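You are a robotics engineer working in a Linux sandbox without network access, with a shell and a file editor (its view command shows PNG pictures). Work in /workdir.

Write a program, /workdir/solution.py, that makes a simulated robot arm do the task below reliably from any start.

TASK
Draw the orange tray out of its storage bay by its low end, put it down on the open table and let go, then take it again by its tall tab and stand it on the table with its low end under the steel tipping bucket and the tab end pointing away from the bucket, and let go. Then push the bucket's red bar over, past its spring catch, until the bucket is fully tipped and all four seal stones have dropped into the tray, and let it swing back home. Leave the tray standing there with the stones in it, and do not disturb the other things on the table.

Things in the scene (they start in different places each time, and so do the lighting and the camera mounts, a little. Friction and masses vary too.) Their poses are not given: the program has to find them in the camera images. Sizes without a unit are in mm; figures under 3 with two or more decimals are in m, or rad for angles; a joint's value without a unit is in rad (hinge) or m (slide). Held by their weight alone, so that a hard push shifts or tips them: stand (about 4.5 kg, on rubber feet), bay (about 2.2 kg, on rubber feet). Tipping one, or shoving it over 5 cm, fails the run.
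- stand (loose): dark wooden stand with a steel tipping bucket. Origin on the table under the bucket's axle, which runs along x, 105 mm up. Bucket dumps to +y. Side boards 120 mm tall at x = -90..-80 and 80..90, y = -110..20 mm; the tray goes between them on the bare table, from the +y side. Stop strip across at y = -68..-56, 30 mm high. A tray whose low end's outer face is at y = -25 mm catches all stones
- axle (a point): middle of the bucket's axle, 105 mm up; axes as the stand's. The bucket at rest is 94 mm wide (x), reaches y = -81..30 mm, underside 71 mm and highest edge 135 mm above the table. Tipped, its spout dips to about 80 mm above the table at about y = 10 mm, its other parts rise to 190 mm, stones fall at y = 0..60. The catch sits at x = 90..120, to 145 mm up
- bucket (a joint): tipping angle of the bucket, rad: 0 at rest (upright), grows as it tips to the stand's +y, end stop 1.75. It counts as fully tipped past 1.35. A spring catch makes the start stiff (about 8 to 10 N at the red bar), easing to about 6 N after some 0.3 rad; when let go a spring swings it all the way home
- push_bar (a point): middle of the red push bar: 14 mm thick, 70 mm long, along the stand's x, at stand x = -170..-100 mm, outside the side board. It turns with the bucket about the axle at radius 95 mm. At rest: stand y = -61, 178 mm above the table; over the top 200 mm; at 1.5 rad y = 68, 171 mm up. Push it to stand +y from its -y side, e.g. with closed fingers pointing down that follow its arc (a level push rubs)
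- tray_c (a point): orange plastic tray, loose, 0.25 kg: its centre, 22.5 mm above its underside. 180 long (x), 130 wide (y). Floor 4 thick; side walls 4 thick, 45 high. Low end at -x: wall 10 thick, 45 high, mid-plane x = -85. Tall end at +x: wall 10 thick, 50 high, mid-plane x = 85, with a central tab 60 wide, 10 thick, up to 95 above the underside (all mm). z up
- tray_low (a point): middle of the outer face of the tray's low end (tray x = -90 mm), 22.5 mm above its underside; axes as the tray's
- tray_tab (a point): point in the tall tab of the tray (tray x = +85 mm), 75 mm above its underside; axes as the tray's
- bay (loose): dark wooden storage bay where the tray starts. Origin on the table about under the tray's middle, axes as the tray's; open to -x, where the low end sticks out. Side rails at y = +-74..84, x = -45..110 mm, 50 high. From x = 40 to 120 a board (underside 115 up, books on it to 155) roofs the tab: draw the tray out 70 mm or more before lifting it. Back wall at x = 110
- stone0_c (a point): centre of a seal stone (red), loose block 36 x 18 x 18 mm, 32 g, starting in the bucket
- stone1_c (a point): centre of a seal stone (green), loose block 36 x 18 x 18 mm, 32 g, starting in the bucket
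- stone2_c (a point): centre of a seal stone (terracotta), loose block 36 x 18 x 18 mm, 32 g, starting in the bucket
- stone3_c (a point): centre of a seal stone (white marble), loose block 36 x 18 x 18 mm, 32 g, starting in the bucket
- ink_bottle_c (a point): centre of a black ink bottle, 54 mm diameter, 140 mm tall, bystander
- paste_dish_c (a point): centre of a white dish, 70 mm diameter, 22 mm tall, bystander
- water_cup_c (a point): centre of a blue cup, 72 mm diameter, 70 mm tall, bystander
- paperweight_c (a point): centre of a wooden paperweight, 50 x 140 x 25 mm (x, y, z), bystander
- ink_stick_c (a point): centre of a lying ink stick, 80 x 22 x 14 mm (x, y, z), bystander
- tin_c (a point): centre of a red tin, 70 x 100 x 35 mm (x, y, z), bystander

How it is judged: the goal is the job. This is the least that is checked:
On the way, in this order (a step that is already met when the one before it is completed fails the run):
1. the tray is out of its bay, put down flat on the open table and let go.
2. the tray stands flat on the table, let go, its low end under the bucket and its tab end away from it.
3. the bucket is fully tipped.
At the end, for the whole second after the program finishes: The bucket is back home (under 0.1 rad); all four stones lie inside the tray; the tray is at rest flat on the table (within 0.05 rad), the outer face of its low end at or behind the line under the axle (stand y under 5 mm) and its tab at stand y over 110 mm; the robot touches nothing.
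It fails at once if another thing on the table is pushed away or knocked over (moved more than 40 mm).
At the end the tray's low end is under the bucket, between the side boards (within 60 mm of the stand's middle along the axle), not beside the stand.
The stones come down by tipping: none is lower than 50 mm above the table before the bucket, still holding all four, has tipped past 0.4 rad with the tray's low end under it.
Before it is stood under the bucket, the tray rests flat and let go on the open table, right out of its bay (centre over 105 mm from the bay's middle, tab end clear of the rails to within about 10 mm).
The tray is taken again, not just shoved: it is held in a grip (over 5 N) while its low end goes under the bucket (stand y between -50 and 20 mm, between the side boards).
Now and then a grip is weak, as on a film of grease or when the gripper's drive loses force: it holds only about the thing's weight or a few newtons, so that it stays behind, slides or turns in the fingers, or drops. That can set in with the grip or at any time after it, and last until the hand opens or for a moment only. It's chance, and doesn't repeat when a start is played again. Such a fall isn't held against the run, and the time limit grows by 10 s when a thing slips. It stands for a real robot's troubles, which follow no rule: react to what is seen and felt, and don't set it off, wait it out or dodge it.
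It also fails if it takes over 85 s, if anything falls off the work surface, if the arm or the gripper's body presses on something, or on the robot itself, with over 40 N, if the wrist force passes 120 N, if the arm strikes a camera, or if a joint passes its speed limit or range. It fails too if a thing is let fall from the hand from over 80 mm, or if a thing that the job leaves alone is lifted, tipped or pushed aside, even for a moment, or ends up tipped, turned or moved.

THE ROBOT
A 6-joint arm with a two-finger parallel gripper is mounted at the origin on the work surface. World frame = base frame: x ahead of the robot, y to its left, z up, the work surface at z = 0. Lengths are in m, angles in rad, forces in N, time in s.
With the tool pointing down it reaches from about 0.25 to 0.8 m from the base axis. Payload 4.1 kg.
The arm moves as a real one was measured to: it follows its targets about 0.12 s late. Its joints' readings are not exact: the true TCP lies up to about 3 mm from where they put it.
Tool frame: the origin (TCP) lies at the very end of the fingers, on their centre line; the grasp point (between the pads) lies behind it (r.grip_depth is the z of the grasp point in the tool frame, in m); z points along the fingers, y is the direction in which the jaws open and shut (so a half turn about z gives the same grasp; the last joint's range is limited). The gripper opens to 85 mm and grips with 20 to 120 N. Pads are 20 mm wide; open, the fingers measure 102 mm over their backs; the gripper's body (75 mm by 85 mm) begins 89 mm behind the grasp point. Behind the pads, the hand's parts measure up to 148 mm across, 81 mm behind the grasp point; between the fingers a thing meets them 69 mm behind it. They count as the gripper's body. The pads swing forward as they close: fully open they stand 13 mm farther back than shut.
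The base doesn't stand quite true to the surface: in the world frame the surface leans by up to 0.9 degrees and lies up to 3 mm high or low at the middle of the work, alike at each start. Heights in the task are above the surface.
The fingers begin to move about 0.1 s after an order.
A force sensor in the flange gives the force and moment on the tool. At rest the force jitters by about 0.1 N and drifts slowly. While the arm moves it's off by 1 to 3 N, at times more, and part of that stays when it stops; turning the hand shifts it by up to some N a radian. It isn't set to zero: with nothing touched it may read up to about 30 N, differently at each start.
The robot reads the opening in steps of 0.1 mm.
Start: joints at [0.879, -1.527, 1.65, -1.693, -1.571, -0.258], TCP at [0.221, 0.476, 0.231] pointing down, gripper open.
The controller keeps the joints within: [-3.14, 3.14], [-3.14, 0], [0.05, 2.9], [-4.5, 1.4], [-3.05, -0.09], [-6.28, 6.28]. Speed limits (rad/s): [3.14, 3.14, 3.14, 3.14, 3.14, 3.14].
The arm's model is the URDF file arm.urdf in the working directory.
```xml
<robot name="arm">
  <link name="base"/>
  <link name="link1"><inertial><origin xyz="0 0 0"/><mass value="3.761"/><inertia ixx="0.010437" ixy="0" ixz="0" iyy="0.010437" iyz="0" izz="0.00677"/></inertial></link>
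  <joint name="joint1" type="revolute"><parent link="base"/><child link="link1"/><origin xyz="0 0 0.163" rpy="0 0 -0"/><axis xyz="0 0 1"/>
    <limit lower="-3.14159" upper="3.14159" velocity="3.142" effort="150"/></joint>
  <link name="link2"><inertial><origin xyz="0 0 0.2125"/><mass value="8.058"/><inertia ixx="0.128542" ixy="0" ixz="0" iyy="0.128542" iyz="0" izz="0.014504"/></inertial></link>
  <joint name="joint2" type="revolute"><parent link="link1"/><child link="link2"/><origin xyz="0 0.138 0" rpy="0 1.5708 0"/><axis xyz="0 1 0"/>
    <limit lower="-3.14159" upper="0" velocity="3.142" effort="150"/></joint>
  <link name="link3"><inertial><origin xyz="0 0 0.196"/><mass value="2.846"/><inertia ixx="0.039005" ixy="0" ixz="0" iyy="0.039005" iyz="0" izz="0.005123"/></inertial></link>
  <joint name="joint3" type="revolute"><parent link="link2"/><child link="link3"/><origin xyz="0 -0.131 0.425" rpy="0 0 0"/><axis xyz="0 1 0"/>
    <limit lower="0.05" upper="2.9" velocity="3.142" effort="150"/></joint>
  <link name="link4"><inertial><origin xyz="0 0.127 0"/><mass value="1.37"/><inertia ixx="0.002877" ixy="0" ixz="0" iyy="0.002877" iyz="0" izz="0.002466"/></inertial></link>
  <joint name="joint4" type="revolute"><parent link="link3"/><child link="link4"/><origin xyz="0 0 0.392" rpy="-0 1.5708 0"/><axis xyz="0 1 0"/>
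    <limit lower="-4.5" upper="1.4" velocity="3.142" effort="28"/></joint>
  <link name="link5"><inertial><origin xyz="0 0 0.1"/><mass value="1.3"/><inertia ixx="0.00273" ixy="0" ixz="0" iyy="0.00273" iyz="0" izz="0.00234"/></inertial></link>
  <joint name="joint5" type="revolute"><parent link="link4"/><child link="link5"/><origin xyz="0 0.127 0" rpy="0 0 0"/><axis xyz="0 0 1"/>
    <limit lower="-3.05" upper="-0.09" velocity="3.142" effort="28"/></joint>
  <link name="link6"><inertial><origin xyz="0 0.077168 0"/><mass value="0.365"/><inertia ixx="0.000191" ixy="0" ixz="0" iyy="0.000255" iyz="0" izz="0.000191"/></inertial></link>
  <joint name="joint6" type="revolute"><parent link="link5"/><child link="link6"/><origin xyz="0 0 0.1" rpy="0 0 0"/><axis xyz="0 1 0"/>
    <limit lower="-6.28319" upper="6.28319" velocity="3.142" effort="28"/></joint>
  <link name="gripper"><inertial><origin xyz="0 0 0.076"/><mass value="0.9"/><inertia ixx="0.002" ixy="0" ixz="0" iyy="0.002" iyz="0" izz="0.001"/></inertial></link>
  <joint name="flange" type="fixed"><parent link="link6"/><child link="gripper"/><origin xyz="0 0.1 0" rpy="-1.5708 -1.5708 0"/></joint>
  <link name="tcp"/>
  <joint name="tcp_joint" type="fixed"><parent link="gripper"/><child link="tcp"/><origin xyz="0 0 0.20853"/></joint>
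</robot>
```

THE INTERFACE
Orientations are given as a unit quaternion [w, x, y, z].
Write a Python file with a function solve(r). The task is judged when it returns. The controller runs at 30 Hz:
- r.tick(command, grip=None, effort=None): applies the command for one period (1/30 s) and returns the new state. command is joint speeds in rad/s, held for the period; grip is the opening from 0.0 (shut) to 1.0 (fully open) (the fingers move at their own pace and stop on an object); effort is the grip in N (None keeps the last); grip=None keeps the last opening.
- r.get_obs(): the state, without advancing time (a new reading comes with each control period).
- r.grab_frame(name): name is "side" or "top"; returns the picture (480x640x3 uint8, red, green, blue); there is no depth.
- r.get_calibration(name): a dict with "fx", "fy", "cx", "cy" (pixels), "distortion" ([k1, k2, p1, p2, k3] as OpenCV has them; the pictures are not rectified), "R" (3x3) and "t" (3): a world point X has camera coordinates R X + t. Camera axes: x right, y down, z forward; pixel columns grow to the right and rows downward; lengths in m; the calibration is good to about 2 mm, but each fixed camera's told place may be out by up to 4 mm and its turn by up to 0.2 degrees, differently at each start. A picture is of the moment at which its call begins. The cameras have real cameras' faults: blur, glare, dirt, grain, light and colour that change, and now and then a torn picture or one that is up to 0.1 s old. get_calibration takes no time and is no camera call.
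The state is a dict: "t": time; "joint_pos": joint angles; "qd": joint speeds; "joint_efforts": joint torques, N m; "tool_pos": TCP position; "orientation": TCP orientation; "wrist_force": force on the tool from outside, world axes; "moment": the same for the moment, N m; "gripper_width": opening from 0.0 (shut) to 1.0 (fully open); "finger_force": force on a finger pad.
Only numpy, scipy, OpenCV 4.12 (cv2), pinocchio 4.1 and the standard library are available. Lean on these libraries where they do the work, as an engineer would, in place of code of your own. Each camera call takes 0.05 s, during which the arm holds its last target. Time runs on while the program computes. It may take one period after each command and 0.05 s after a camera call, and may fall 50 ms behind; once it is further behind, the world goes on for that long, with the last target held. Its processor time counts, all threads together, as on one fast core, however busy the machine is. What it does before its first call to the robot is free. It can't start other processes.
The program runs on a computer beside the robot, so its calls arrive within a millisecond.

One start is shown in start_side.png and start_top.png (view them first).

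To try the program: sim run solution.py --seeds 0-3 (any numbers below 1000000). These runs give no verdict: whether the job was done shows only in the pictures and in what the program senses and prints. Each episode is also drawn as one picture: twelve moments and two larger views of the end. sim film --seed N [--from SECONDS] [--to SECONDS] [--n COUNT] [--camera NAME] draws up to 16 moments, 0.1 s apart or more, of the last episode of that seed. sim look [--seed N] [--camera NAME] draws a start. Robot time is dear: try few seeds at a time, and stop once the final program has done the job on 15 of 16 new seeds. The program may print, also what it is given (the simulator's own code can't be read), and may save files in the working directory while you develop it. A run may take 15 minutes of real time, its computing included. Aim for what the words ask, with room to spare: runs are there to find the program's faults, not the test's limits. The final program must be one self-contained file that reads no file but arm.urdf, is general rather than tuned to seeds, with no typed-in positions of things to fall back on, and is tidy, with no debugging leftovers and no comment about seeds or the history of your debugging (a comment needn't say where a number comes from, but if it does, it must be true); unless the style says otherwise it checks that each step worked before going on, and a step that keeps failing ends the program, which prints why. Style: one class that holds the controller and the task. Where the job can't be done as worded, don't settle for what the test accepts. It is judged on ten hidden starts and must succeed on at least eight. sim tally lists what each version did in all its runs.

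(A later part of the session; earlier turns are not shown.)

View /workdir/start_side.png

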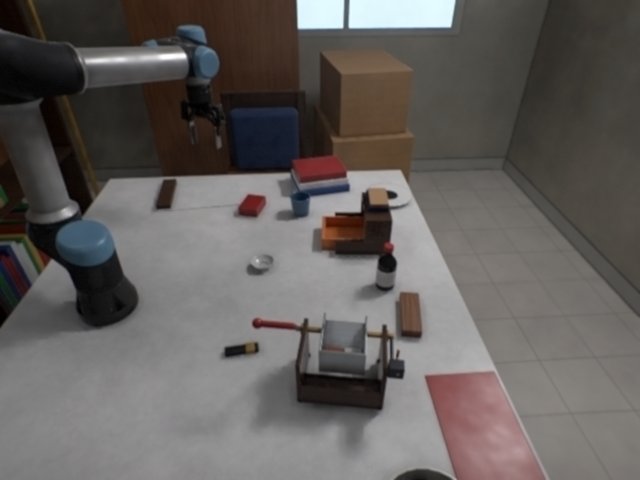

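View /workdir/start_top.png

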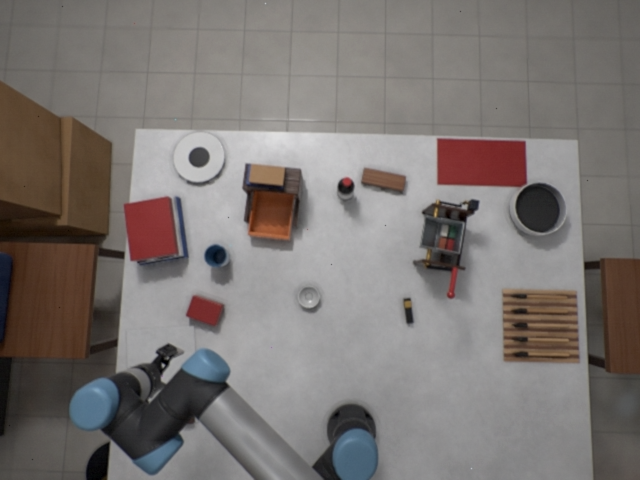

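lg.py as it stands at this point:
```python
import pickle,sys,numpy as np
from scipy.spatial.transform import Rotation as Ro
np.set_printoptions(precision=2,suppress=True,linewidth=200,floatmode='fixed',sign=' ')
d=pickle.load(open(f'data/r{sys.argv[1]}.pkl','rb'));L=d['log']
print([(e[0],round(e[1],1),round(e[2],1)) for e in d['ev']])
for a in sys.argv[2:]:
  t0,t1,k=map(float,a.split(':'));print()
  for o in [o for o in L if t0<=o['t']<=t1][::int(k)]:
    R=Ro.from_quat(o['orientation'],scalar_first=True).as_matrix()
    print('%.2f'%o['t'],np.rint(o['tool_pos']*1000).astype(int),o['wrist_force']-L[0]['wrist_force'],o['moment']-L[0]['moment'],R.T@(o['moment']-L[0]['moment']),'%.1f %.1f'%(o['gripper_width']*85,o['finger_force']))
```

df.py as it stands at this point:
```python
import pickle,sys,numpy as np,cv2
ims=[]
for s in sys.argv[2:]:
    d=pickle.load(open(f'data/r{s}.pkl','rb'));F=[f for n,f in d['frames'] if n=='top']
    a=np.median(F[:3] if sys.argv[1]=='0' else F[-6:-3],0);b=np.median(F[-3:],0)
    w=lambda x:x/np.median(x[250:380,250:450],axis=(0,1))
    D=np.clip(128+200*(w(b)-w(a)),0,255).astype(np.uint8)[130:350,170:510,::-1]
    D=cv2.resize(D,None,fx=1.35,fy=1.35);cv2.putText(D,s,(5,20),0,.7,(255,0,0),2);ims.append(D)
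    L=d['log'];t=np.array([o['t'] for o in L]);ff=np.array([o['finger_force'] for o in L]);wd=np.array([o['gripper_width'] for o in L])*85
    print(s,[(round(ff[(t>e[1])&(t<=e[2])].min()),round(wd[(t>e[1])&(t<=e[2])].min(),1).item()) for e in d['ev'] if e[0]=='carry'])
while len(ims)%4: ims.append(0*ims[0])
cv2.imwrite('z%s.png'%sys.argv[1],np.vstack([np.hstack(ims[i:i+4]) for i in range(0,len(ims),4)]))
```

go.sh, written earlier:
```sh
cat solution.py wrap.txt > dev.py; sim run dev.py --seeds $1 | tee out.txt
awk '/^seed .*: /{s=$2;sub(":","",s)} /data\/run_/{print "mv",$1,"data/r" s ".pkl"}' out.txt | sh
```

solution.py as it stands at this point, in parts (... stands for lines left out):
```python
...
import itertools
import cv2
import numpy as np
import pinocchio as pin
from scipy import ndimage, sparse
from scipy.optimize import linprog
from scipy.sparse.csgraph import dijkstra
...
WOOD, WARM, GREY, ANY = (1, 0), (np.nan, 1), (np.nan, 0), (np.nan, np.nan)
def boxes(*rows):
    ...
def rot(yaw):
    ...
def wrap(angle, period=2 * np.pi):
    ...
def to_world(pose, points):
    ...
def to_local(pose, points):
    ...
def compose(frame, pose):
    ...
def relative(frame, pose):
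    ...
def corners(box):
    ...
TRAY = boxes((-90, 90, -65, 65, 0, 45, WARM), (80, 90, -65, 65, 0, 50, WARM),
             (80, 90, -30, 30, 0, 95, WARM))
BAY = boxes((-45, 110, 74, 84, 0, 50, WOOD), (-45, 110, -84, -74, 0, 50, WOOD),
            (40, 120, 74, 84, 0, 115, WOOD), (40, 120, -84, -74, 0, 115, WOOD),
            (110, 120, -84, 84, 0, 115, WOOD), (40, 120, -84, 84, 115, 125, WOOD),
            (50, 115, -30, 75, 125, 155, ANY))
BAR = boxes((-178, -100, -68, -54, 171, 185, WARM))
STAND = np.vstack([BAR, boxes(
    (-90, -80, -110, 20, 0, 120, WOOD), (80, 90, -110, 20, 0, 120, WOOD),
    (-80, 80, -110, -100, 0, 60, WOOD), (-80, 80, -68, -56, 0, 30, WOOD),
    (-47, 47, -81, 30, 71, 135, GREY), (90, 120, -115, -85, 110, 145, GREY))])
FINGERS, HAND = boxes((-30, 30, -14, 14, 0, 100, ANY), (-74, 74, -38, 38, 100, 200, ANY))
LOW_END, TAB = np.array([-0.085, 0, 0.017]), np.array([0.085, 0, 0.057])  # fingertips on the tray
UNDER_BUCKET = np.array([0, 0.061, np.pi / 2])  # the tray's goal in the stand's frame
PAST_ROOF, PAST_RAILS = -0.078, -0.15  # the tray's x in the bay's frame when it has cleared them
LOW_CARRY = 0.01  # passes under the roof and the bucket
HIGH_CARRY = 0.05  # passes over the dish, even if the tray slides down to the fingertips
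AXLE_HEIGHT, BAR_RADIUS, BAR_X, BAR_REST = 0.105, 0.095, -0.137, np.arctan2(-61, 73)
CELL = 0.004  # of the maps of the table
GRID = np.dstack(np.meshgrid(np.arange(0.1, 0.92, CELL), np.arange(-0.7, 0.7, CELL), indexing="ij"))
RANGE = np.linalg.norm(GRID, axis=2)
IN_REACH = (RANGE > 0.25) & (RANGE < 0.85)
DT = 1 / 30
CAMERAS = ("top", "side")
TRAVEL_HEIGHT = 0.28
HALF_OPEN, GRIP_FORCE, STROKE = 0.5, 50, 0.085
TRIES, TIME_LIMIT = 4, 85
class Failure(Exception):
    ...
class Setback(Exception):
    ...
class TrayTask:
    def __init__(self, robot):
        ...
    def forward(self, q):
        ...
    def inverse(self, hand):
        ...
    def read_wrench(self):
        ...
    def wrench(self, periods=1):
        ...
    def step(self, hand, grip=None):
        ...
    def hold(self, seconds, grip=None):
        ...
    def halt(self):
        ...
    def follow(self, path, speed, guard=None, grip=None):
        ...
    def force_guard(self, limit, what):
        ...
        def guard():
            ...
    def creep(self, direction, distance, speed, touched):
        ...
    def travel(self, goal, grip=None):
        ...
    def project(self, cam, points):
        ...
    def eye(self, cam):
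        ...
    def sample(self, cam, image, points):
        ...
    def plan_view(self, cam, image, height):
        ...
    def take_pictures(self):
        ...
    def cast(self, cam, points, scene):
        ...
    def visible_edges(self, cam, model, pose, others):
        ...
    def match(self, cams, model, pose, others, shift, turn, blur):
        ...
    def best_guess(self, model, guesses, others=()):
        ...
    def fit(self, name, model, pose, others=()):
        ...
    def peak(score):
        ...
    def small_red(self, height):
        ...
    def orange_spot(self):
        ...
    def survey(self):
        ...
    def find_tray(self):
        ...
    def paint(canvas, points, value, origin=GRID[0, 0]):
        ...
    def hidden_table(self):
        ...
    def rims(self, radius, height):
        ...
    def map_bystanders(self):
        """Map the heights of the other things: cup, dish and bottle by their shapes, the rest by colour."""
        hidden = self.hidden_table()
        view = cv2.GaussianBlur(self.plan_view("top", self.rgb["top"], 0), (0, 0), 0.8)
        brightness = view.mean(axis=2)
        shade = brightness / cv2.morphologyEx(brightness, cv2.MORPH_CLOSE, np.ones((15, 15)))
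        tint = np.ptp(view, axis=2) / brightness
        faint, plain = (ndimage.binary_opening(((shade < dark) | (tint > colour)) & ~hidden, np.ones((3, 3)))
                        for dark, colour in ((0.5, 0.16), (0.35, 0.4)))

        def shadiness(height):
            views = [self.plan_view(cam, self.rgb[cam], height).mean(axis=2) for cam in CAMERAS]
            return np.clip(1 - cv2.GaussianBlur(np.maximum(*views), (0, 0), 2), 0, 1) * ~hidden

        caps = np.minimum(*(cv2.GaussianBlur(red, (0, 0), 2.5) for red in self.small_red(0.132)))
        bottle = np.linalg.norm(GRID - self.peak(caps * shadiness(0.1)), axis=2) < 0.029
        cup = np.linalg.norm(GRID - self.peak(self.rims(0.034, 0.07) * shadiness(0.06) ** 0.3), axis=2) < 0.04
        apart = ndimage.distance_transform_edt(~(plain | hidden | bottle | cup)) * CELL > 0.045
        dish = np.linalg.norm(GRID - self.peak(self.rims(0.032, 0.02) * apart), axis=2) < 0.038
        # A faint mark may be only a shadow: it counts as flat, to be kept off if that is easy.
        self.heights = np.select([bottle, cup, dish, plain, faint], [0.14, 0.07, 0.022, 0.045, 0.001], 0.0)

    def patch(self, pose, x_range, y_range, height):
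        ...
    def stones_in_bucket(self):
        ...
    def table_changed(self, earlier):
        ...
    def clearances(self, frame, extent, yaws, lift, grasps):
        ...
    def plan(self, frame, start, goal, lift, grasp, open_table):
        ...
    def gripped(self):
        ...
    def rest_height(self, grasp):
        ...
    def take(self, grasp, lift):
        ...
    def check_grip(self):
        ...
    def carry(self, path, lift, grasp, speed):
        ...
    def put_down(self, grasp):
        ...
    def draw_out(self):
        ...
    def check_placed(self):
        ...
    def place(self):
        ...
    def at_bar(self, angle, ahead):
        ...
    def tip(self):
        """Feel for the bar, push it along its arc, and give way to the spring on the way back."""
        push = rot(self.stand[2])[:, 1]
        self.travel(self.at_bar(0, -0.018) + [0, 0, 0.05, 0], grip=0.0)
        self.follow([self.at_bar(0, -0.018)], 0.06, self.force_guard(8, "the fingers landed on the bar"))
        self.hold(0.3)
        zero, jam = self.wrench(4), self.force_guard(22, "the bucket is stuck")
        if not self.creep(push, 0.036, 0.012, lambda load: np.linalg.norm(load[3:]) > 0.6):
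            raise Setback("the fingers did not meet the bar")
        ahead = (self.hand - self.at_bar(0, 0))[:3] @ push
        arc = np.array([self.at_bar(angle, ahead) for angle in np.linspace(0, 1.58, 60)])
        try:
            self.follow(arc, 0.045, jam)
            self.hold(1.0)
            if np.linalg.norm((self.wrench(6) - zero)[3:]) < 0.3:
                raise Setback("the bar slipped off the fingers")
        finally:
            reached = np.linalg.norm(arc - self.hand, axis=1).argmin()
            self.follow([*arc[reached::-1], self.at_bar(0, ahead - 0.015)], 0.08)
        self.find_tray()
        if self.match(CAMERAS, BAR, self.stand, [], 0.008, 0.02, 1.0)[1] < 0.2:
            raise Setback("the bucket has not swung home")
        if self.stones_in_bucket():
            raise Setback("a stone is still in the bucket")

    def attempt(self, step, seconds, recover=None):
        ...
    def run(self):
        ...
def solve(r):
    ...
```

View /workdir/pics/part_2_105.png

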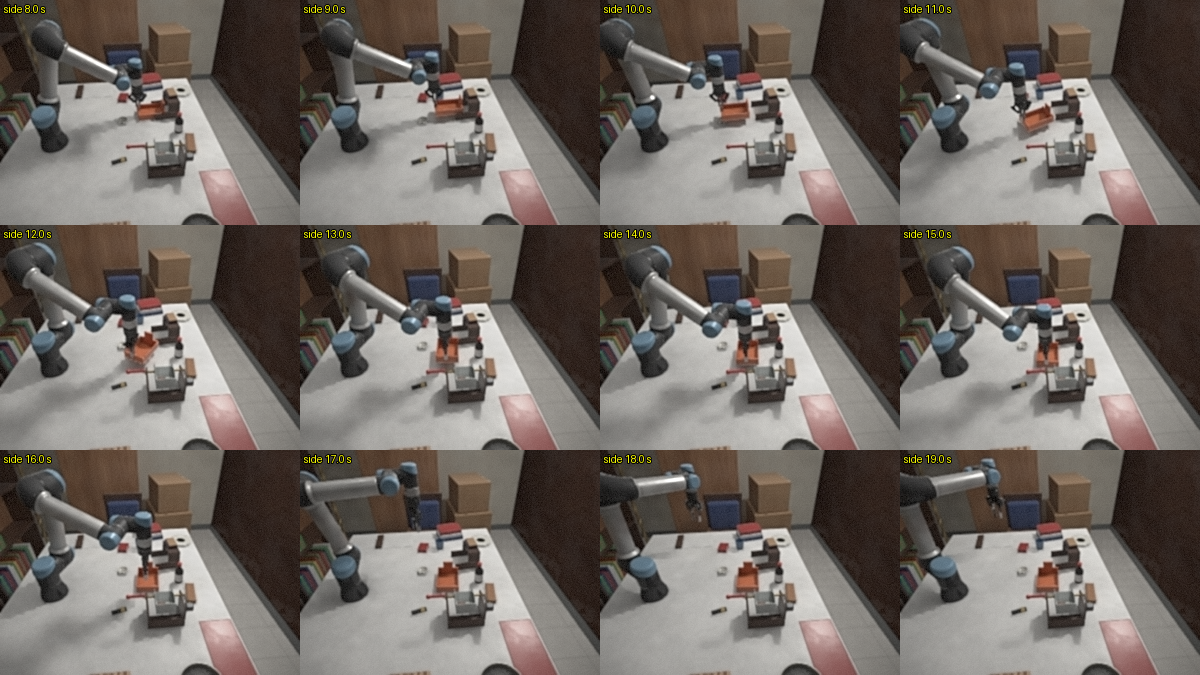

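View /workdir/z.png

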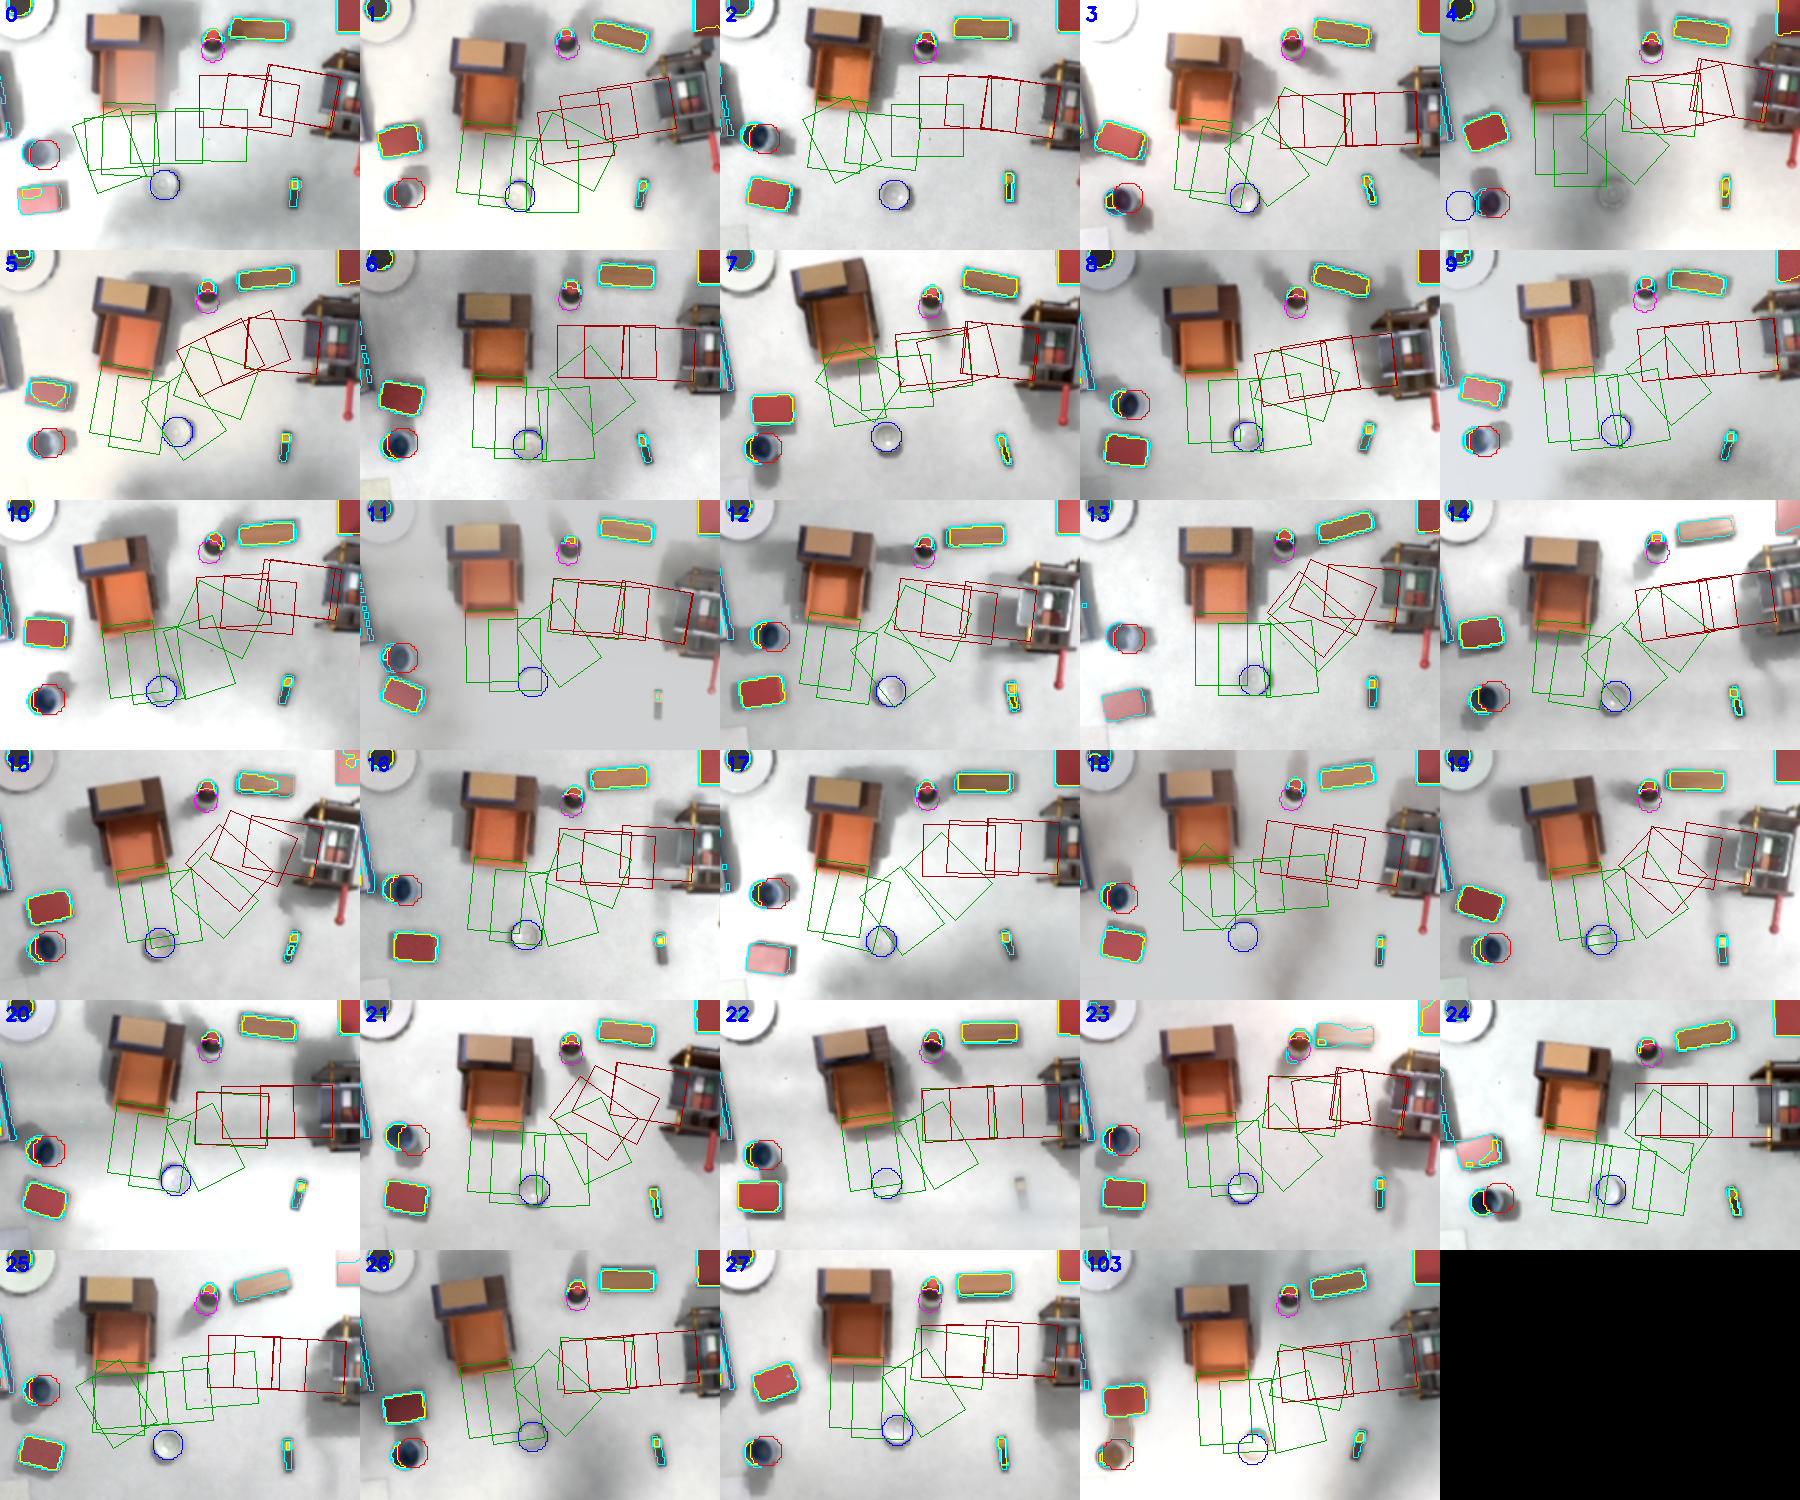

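```bash
cd /workdir; python - <<'E'
s=open('solution.py').read()
def rep(a,b):
    global s
    assert s.count(a)==1,a
    s=s.replace(a,b)
rep("apart = ndimage.distance_transform_edt(~(plain | hidden | bottle | cup)) * CELL > 0.045",
    "taken = plain | hidden | ndimage.binary_dilation(bottle | cup, iterations=8)\n        apart = ndimage.distance_transform_edt(~taken) * CELL > 0.045")
rep("[0.14, 0.07, 0.022, 0.045, 0.001]","[0.14, 0.07, 0.022, 0.035, 0.001]")
rep("        # A faint mark may be only a shadow: it counts as flat, to be kept off if that is easy.\n",
    "        # A plain mark counts as tall as the tin; a faint one may be a shadow and counts as flat.\n")
open('solution.py','w').write(s)
E
cat > dd.py <<'E'
exec(open('st.py').read().split('bad=0')[0])
for s in [*range(28),103]:
    v=T(R(load(s)));v.survey();v.m=1;v.draw_out();v.place()
    print(s,*[GRID[abs(v.heights-h)<5e-4].mean(0).round(2) for h in (.022,.07,.14)],'%.0f'%(v.m*1e3),end=' | ' if s%2==0 else '\n')
E
OMP_NUM_THREADS=1 python dd.py; sh go.sh 102-103; sh go.sh 105
```

```text
0 [0.4  0.16] [0.48 0.46] [0.74 0.04] 30 | 1 [0.38 0.17] [0.38 0.45] [0.75 0.05] 80
2 [0.38 0.14] [0.52 0.46] [0.74 0.06] 28 | 3 [0.37 0.16] [0.37 0.45] [0.74 0.04] 67
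4 [0.4  0.13] [0.36 0.44] [0.74 0.04] 25 | 5 [0.41 0.13] [0.38 0.45] [0.74 0.05] 23
6 [0.38 0.15] [0.38 0.46] [0.74 0.05] 34 | 7 [0.4  0.16] [0.37 0.46] [0.72 0.05] 26
8 [0.4  0.15] [0.48 0.44] [0.72 0.03] 59 | 9 [0.42 0.13] [0.39 0.46] [0.74 0.06] 37
10 [0.39 0.17] [0.37 0.45] [0.74 0.05] 28 | 11 [0.41 0.14] [0.47 0.46] [0.73 0.05] 31
12 [0.39 0.14] [0.52 0.44] [0.72 0.06] 27 | 13 [0.42 0.14] [0.52 0.45] [0.74 0.06] 33
14 [0.38 0.13] [0.38 0.44] [0.74 0.03] 49 | 15 [0.38 0.17] [0.38 0.44] [0.74 0.06] 33
16 [0.4  0.16] [0.52 0.46] [0.73 0.04] 28 | 17 [0.39 0.17] [0.51 0.44] [0.74 0.05] 33
18 [0.4  0.16] [0.5  0.46] [0.74 0.04] 30 | 19 [0.39 0.17] [0.37 0.43] [0.74 0.05] 24
20 [0.42 0.13] [0.49 0.45] [0.74 0.05] 63 | 21 [0.39 0.14] [0.52 0.44] [0.73 0.04] 26
22 [0.41 0.16] [0.48 0.46] [0.74 0.04] 47 | 23 [0.4  0.16] [0.52 0.46] [0.74 0.02] 25
24 [0.39 0.14] [0.37 0.42] [0.73 0.04] 38 | 25 [0.38 0.15] [0.52 0.46] [0.73 0.06] 47
26 [0.4  0.14] [0.36 0.44] [0.74 0.03] 69 | 27 [0.42 0.13] [0.36 0.46] [0.74 0.05] 30
103 [0.37 0.14] [0.36 0.48] [0.73 0.05] 66
seed 102: ran (49.86 s, 2.09 s of it while the program computed)
  peaks (forces smoothed over 0.04 s; joint_speed as a share of its limit): {'wrist_N': 24.6, 'joint_speed': 0.49}
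  printed:
    down z 11.4
    18.7 look: off mm [  2.8  -4.1 -10. ] goal [163.    5.8  55.1]
    down z 1.8
    31.9 look: off mm [-2.2 -0.6 -0.8] goal [-2.2 -0.6 -0.8]
    ahead -0.3
    48.1 look: off mm [ 0.2  0.8 -2.4] goal [-2.1  0.1 -3.1]
    Done: the bucket is empty and home, and the tray stands under it.
    data/run_1799229849799032607.pkl
seed 103: ran (50.52 s, 2.22 s of it while the program computed)
  peaks (forces smoothed over 0.04 s; joint_speed as a share of its limit): {'wrist_N': 9.0, 'joint_speed': 0.51}
  printed:
    down z 3.4
    19.7 look: off mm [10.3 -6.9 -6.7] goal [169.8  -3.9 -40.2]
    down z 1.7
    33.0 look: off mm [ 7.8 -2.  13.8] goal [ 7.8 -2.  13.8]
    ahead -9.5
    48.7 look: off mm [ 0.1 -0.3  1.8] goal [ 7.9 -2.2 15.6]
    Done: the bucket is empty and home, and the tray stands under it.
    data/run_1799229842772566882.pkl
seed 102 drawn, picture: /workdir/pics/film_47_102.png
seed 103 drawn, picture: /workdir/pics/film_47_103.png
2 run
seed 105: ran (49.83 s, 2.12 s of it while the program computed)
  peaks (forces smoothed over 0.04 s; joint_speed as a share of its limit): {'wrist_N': 9.37, 'joint_speed': 0.48}
  printed:
    down z 3.4
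    19.1 look: off mm [ 7.7 -9.1 -1.6] goal [166.6  64.3 -72.8]
    down z 1.4
    32.4 look: off mm [ 4.1 -1.  -5.8] goal [ 4.1 -1.  -5.8]
    ahead -6.3
    48.0 look: off mm [-0.5  0.2  3.7] goal [ 3.6 -0.8 -2.1]
    Done: the bucket is empty and home, and the tray stands under it.
    data/run_1799229909801511464.pkl
seed 105 drawn, picture: /workdir/pics/film_48_105.png
1 run
```

```bash
cd /workdir; python lg.py 102 4.8:9:3 9:16.5:8 | cut -c1-330; python df.py 0 102 103 105
```

View /workdir/z0.png

```text
[('survey', 0.0, 0.0), ('take', 0.0, 7.2), ('carry', 7.2, 8.4), ('carry', 8.4, 9.1), ('carry', 9.1, 13.4), ('creep', 13.6, 15.5), ('put_down', 13.4, 15.9), ('find_tray', 15.9, 18.7), ('take', 18.7, 24.7), ('carry', 24.7, 27.2), ('creep', 27.4, 27.5), ('creep', 27.5, 28.8), ('put_down', 27.2, 29.3), ('find_tray', 29.3, 31.9), ('c

4.81 [ 605  218   47] [ 0.42 -0.00 -0.39] [ 0.00 -0.02  0.02] [-0.02  0.00 -0.02] 42.5 0.0
4.91 [ 605  218   42] [ 0.66  0.18  0.96] [-0.02 -0.00  0.03] [-0.00 -0.02 -0.03] 42.5 0.0
5.01 [ 605  218   37] [-0.04 -0.60  0.02] [-0.01  0.00  0.01] [ 0.00 -0.01 -0.01] 42.5 0.0
5.11 [ 605  218   32] [-0.44  0.98  0.09] [-0.00 -0.01  0.02] [-0.01 -0.00 -0.02] 42.5 0.0
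5.21 [ 605  218   27] [ 0.38 -0.83  0.08] [-0.01 -0.01  0.04] [-0.01 -0.01 -0.04] 42.5 0.0
5.31 [ 605  218   22] [ 0.45  0.63 -0.12] [-0.00  0.01  0.03] [ 0.01  0.00 -0.03] 42.5 0.0
5.41 [ 605  218   19] [ 0.87  0.99  0.64] [ 0.00 -0.01  0.03] [-0.01  0.00 -0.03] 42.5 0.0
5.51 [ 605  218   17] [ 0.33  0.17 -0.16] [ 0.01 -0.01  0.02] [-0.01  0.01 -0.02] 42.5 0.0
5.61 [ 605  218   17] [-0.07 -0.30  0.36] [-0.01  0.01  0.02] [ 0.02 -0.01 -0.02] 42.5 0.0
5.71 [ 605  218   17] [ 0.42  0.00  0.72] [-0.00 -0.01  0.02] [-0.01 -0.00 -0.02] 42.5 0.0
5.81 [ 605  218   17] [ 0.20 -0.18  0.70] [-0.00 -0.01  0.02] [-0.01 -0.00 -0.02] 38.9 0.0
5.91 [ 605  218   17] [ 0.10 -0.28  0.70] [ 0.01  0.01  0.03] [ 0.01  0.01 -0.03] 24.2 0.0
6.01 [ 605  218   17] [-0.13 -0.35  6.84] [-0.00 -0.49 -0.01] [-0.49 -0.03  0.01] 9.3 9.0
6.11 [ 605  218   17] [-0.61 -0.09  3.02] [-0.03  0.15  0.01] [ 0.15 -0.02 -0.01] 6.8 51.9
6.21 [ 605  218   17] [-0.59 -0.19  2.83] [-0.01  0.13 -0.00] [ 0.13 -0.00  0.00] 6.8 52.0
6.31 [ 605  218   17] [ 0.13 -0.15  2.32] [ 0.00  0.07 -0.00] [ 0.07  0.01  0.00] 6.8 51.9
6.41 [ 605  218   17] [ 0.18 -0.17 -1.81] [-0.02 -0.04  0.01] [-0.04 -0.02 -0.01] 6.8 51.5
6.51 [ 604  218   18] [ 0.27 -0.24 -1.93] [-0.02  0.11  0.02] [ 0.12 -0.01 -0.02] 7.6 39.1
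6.61 [ 604  218   20] [ 0.05 -0.59 -2.46] [-0.02  0.20  0.03] [ 0.20 -0.01 -0.03] 7.6 38.0
6.71 [ 604  218   22] [-0.18 -0.10 -2.05] [-0.03  0.21  0.01] [ 0.21 -0.01 -0.01] 7.6 35.8
6.81 [ 604  218   25] [ 0.02  0.70 -2.44] [-0.02  0.20  0.03] [ 0.20 -0.00 -0.03] 7.6 34.1
6.91 [ 604  218   26] [-0.28 -0.07 -2.42] [-0.01  0.17  0.03] [ 0.17 -0.00 -0.03] 7.6 33.0
7.01 [ 604  218   27] [ 0.43 -0.03 -2.74] [-0.03  0.12  0.02] [ 0.12 -0.02 -0.02] 7.3 37.4
7.11 [ 604  218   27] [ 0.46  0.03 -2.75] [-0.02  0.14  0.02] [ 0.14 -0.01 -0.02] 7.2 38.6
7.21 [ 604  218   27] [ 0.20  0.19 -2.54] [-0.00  0.14  0.03] [ 0.14  0.01 -0.03] 7.2 38.6
7.31 [ 604  218   27] [ 0.49 -0.02 -2.63] [-0.03  0.11  0.01] [ 0.12 -0.02 -0.01] 7.2 38.6
7.41 [ 604  218   27] [ 0.46  0.33 -2.34] [-0.00  0.09  0.01] [ 0.09  0.00 -0.01] 7.2 38.6
7.51 [ 601  218   27] [ 1.24 -0.11 -2.71] [-0.02  0.02  0.02] [ 0.02 -0.02 -0.02] 7.2 38.6
7.61 [ 594  217   27] [ 2.00 -0.61 -2.71] [-0.02  0.02  0.04] [ 0.02 -0.02 -0.04] 7.2 38.6
7.71 [ 584  217   27] [ 0.28 -0.24 -4.54] [-0.02  0.07  0.02] [ 0.07 -0.01 -0.02] 7.2 38.6
7.81 [ 572  216   27] [ 1.16 -0.29 -2.67] [-0.00  0.09  0.01] [ 0.09  0.00 -0.01] 7.2 38.6
7.91 [ 560  216   27] [ 0.68  0.24 -3.19] [-0.02  0.09  0.03] [ 0.09 -0.01 -0.03] 7.2 38.6
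8.01 [ 548  215   27] [ 0.73 -0.18 -2.35] [-0.01  0.09  0.01] [ 0.09 -0.01 -0.01] 7.2 38.6
8.11 [ 536  214   27] [ 0.44 -0.53 -3.49] [-0.01  0.11  0.02] [ 0.11 -0.01 -0.02] 7.2 38.6
8.21 [ 525  214   27] [ 0.90  0.50 -2.19] [-0.01  0.15  0.02] [ 0.15  0.00 -0.02] 7.2 38.6
8.31 [ 518  214   27] [ 0.50  0.58 -2.19] [-0.01  0.18 -0.00] [ 0.18  0.01  0.00] 7.2 38.6
8.41 [ 514  213   27] [ 0.95  0.16 -1.79] [-0.01  0.13  0.02] [ 0.13  0.00 -0.02] 7.2 38.6
8.51 [ 513  213   27] [ 0.44 -0.41 -2.52] [-0.02  0.13  0.02] [ 0.13 -0.02 -0.02] 7.2 38.6
8.61 [ 513  213   29] [-0.33 -0.26 -2.71] [-0.01  0.22  0.01] [ 0.22  0.00 -0.01] 7.2 38.6
8.71 [ 513  213   34] [ 0.13  0.93 -3.08] [-0.02  0.26  0.00] [ 0.26 -0.01 -0.00] 5.7 56.2
8.81 [ 513  213   42] [ 0.91 -0.04 -4.36] [-0.03  0.25  0.01] [ 0.25 -0.01 -0.01] 5.7 56.2
8.91 [ 513  213   52] [-0.41  1.31 -2.72] [-0.01  0.24  0.02] [ 0.24  0.00 -0.02] 5.7 56.2

9.01 [ 513  213   60] [ 0.04 -0.63 -2.60] [-0.02  0.25  0.01] [ 0.25 -0.01 -0.01] 5.7 56.2
9.28 [ 512  213   67] [ 1.08 -0.22 -2.46] [-0.02  0.17  0.01] [ 0.17 -0.01 -0.01] 5.7 56.2
9.54 [ 491  212   67] [ 0.56 -0.19 -2.47] [-0.03  0.19  0.01] [ 0.20 -0.01 -0.01] 5.7 56.2
9.81 [ 453  209   67] [-0.05  1.12 -2.71] [-0.04  0.36  0.00] [ 0.36 -0.02 -0.00] 5.7 56.2
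10.07 [ 443  198   67] [ 0.07  0.99 -4.59] [-0.04  0.27  0.02] [ 0.28  0.01 -0.02] 5.7 56.2
10.34 [ 447  182   67] [-0.51  0.17 -3.89] [-0.08  0.24  0.04] [ 0.26  0.01 -0.04] 5.7 56.2
10.61 [ 455  165   67] [ 0.06  0.67 -3.71] [-0.15  0.24  0.06] [ 0.28 -0.00 -0.06] 5.7 56.2
10.88 [ 467  148   67] [ 0.51  0.31 -2.06] [-0.17  0.20  0.07] [ 0.27  0.00 -0.07] 5.7 56.2
11.14 [ 480  130   67] [ 0.98  0.82 -1.51] [-0.19  0.16  0.05] [ 0.24  0.00 -0.05] 5.7 56.2
11.41 [ 493  112   67] [ 0.48  0.27 -3.21] [-0.24  0.12  0.08] [ 0.27 -0.01 -0.08] 5.7 56.2
11.68 [ 506   95   67] [ 0.65  0.10 -2.22] [-0.22  0.08  0.06] [ 0.23 -0.00 -0.06] 5.7 56.2
11.94 [ 515   74   67] [ 1.24  0.72 -4.49] [-0.21  0.01  0.07] [ 0.21 -0.03 -0.07] 5.7 56.2
12.21 [ 517   42   67] [ 1.91 -0.71 -3.01] [-0.28  0.06  0.09] [ 0.28  0.03 -0.09] 5.7 56.2
12.47 [ 525    7   67] [ 0.42 -0.59 -2.10] [-0.25 -0.02  0.10] [ 0.25 -0.02 -0.10] 5.7 56.2
12.74 [528 -32  67] [ 0.02 -1.59 -3.77] [-0.29  0.06  0.10] [ 0.29  0.06 -0.10] 5.7 56.2
13.01 [546 -66  67] [ 0.53 -2.02 -2.87] [-0.37  0.07  0.10] [ 0.37  0.07 -0.10] 5.7 56.2
13.28 [578 -76  67] [ 1.14 -0.89 -2.05] [-0.30 -0.14  0.07] [ 0.30 -0.14 -0.07] 5.7 56.2
13.54 [587 -75  67] [ 0.36 -0.20 -2.68] [-0.27  0.01  0.09] [ 0.27  0.01 -0.09] 5.7 56.2
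13.81 [587 -75  64] [-0.06 -0.80 -2.41] [-0.28 -0.00  0.10] [ 0.28 -0.00 -0.10] 5.7 56.2
14.07 [587 -75  57] [ 1.23 -0.00 -3.04] [-0.26  0.01  0.08] [ 0.26  0.01 -0.08] 5.7 56.2
14.34 [587 -75  50] [ 1.15 -0.61 -3.10] [-0.27  0.00  0.08] [ 0.27  0.00 -0.08] 5.7 56.2
14.61 [587 -75  44] [ 1.48 -0.33 -2.73] [-0.26 -0.02  0.08] [ 0.26 -0.02 -0.08] 5.7 56.2
14.88 [587 -75  37] [ 0.79 -0.81 -2.68] [-0.27 -0.01  0.10] [ 0.27 -0.01 -0.10] 5.7 56.2
15.14 [587 -75  30] [ 0.39 -0.14 -2.46] [-0.21  0.01  0.08] [ 0.21  0.01 -0.08] 5.7 56.2
15.41 [588 -76  29] [ 2.07 -0.86  4.02] [-0.19 -0.07  0.07] [ 0.19 -0.07 -0.07] 5.7 56.7
15.68 [587 -75  28] [ 0.99 -0.42  0.14] [-0.02  0.01  0.09] [ 0.02  0.01 -0.09] 19.1 0.0
15.94 [587 -75  28] [ 0.61 -0.32  0.38] [-0.02 -0.01  0.08] [ 0.02 -0.01 -0.08] 42.5 0.0
16.21 [587 -75  42] [ 0.06 -0.78 -2.70] [-0.01 -0.03  0.08] [ 0.01 -0.03 -0.08] 42.5 0.0
16.48 [588 -76 135] [ 2.05 -0.48  1.15] [-0.02 -0.03  0.07] [ 0.02 -0.03 -0.07] 42.5 0.0
102 [(39, 7.2), (39, 5.7), (56, 5.7), (52, 7.6)]
103 [(51, 6.9), (51, 6.9), (51, 6.9), (52, 7.7)]
105 [(51, 6.8), (51, 6.8), (51, 6.8), (52, 7.7)]
```

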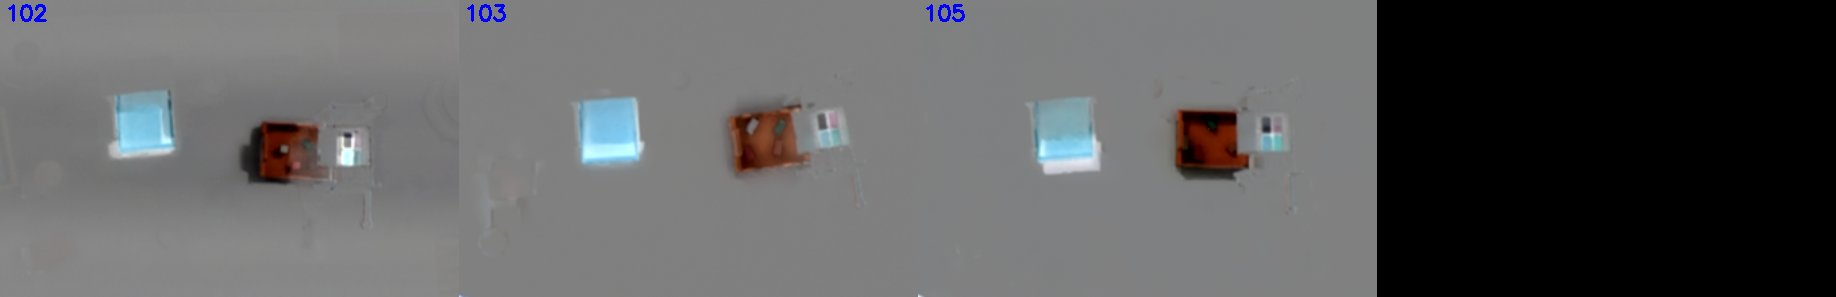

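```bash
cd /workdir; sed -i 's/self.at_bar(0, -0.018)/self.at_bar(0, -0.024)/; s/self.creep(push, 0.036, 0.012/self.creep(push, 0.044, 0.012/' solution.py; grep -n "0.024)\|0.044" solution.py; sim run solution.py --seeds 200-207 | tee f2.txt | grep -v drawn
```

```text
592:        self.travel(self.at_bar(0, -0.024) + [0, 0, 0.05, 0], grip=0.0)
593:        self.follow([self.at_bar(0, -0.024)], 0.06, self.force_guard(8, "the fingers landed on the bar"))
596:        if not self.creep(push, 0.044, 0.012, lambda load: np.linalg.norm(load[3:]) > 0.6):
seed 200: ran (50.69 s, 2.19 s of it while the program computed)
  peaks (forces smoothed over 0.04 s; joint_speed as a share of its limit): {'wrist_N': 9.01, 'joint_speed': 0.6}
  printed:
    Done: the bucket is empty and home, and the tray stands under it.
seed 201: ran (51.43 s, 2.1 s of it while the program computed)
  peaks (forces smoothed over 0.04 s; joint_speed as a share of its limit): {'wrist_N': 19.34, 'joint_speed': 0.47}
  printed:
    Done: the bucket is empty and home, and the tray stands under it.
seed 202: ran (62.46 s, 2.26 s of it while the program computed)
  peaks (forces smoothed over 0.04 s; joint_speed as a share of its limit): {'wrist_N': 19.99, 'joint_speed': 0.49}
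  printed:
    place: the grip gave way
    Done: the bucket is empty and home, and the tray stands under it.
seed 203: ran (52.81 s, 2.01 s of it while the program computed)
  peaks (forces smoothed over 0.04 s; joint_speed as a share of its limit): {'wrist_N': 9.65, 'joint_speed': 0.46}
  printed:
    Done: the bucket is empty and home, and the tray stands under it.
seed 204: ran (51.36 s, 1.99 s of it while the program computed)
  peaks (forces smoothed over 0.04 s; joint_speed as a share of its limit): {'wrist_N': 9.17, 'joint_speed': 0.61}
  printed:
    Done: the bucket is empty and home, and the tray stands under it.
seed 205: ran (53.65 s, 2.15 s of it while the program computed)
  peaks (forces smoothed over 0.04 s; joint_speed as a share of its limit): {'wrist_N': 10.12, 'joint_speed': 0.46}
  printed:
    Done: the bucket is empty and home, and the tray stands under it.
seed 206: ran (52.44 s, 2.08 s of it while the program computed)
  peaks (forces smoothed over 0.04 s; joint_speed as a share of its limit): {'wrist_N': 9.11, 'joint_speed': 0.46}
  printed:
    Done: the bucket is empty and home, and the tray stands under it.
seed 207: ran (52.0 s, 2.27 s of it while the program computed)
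  peaks (forces smoothed over 0.04 s; joint_speed as a share of its limit): {'wrist_N': 9.07, 'joint_speed': 0.5}
  printed:
    Done: the bucket is empty and home, and the tray stands under it.
8 run
```

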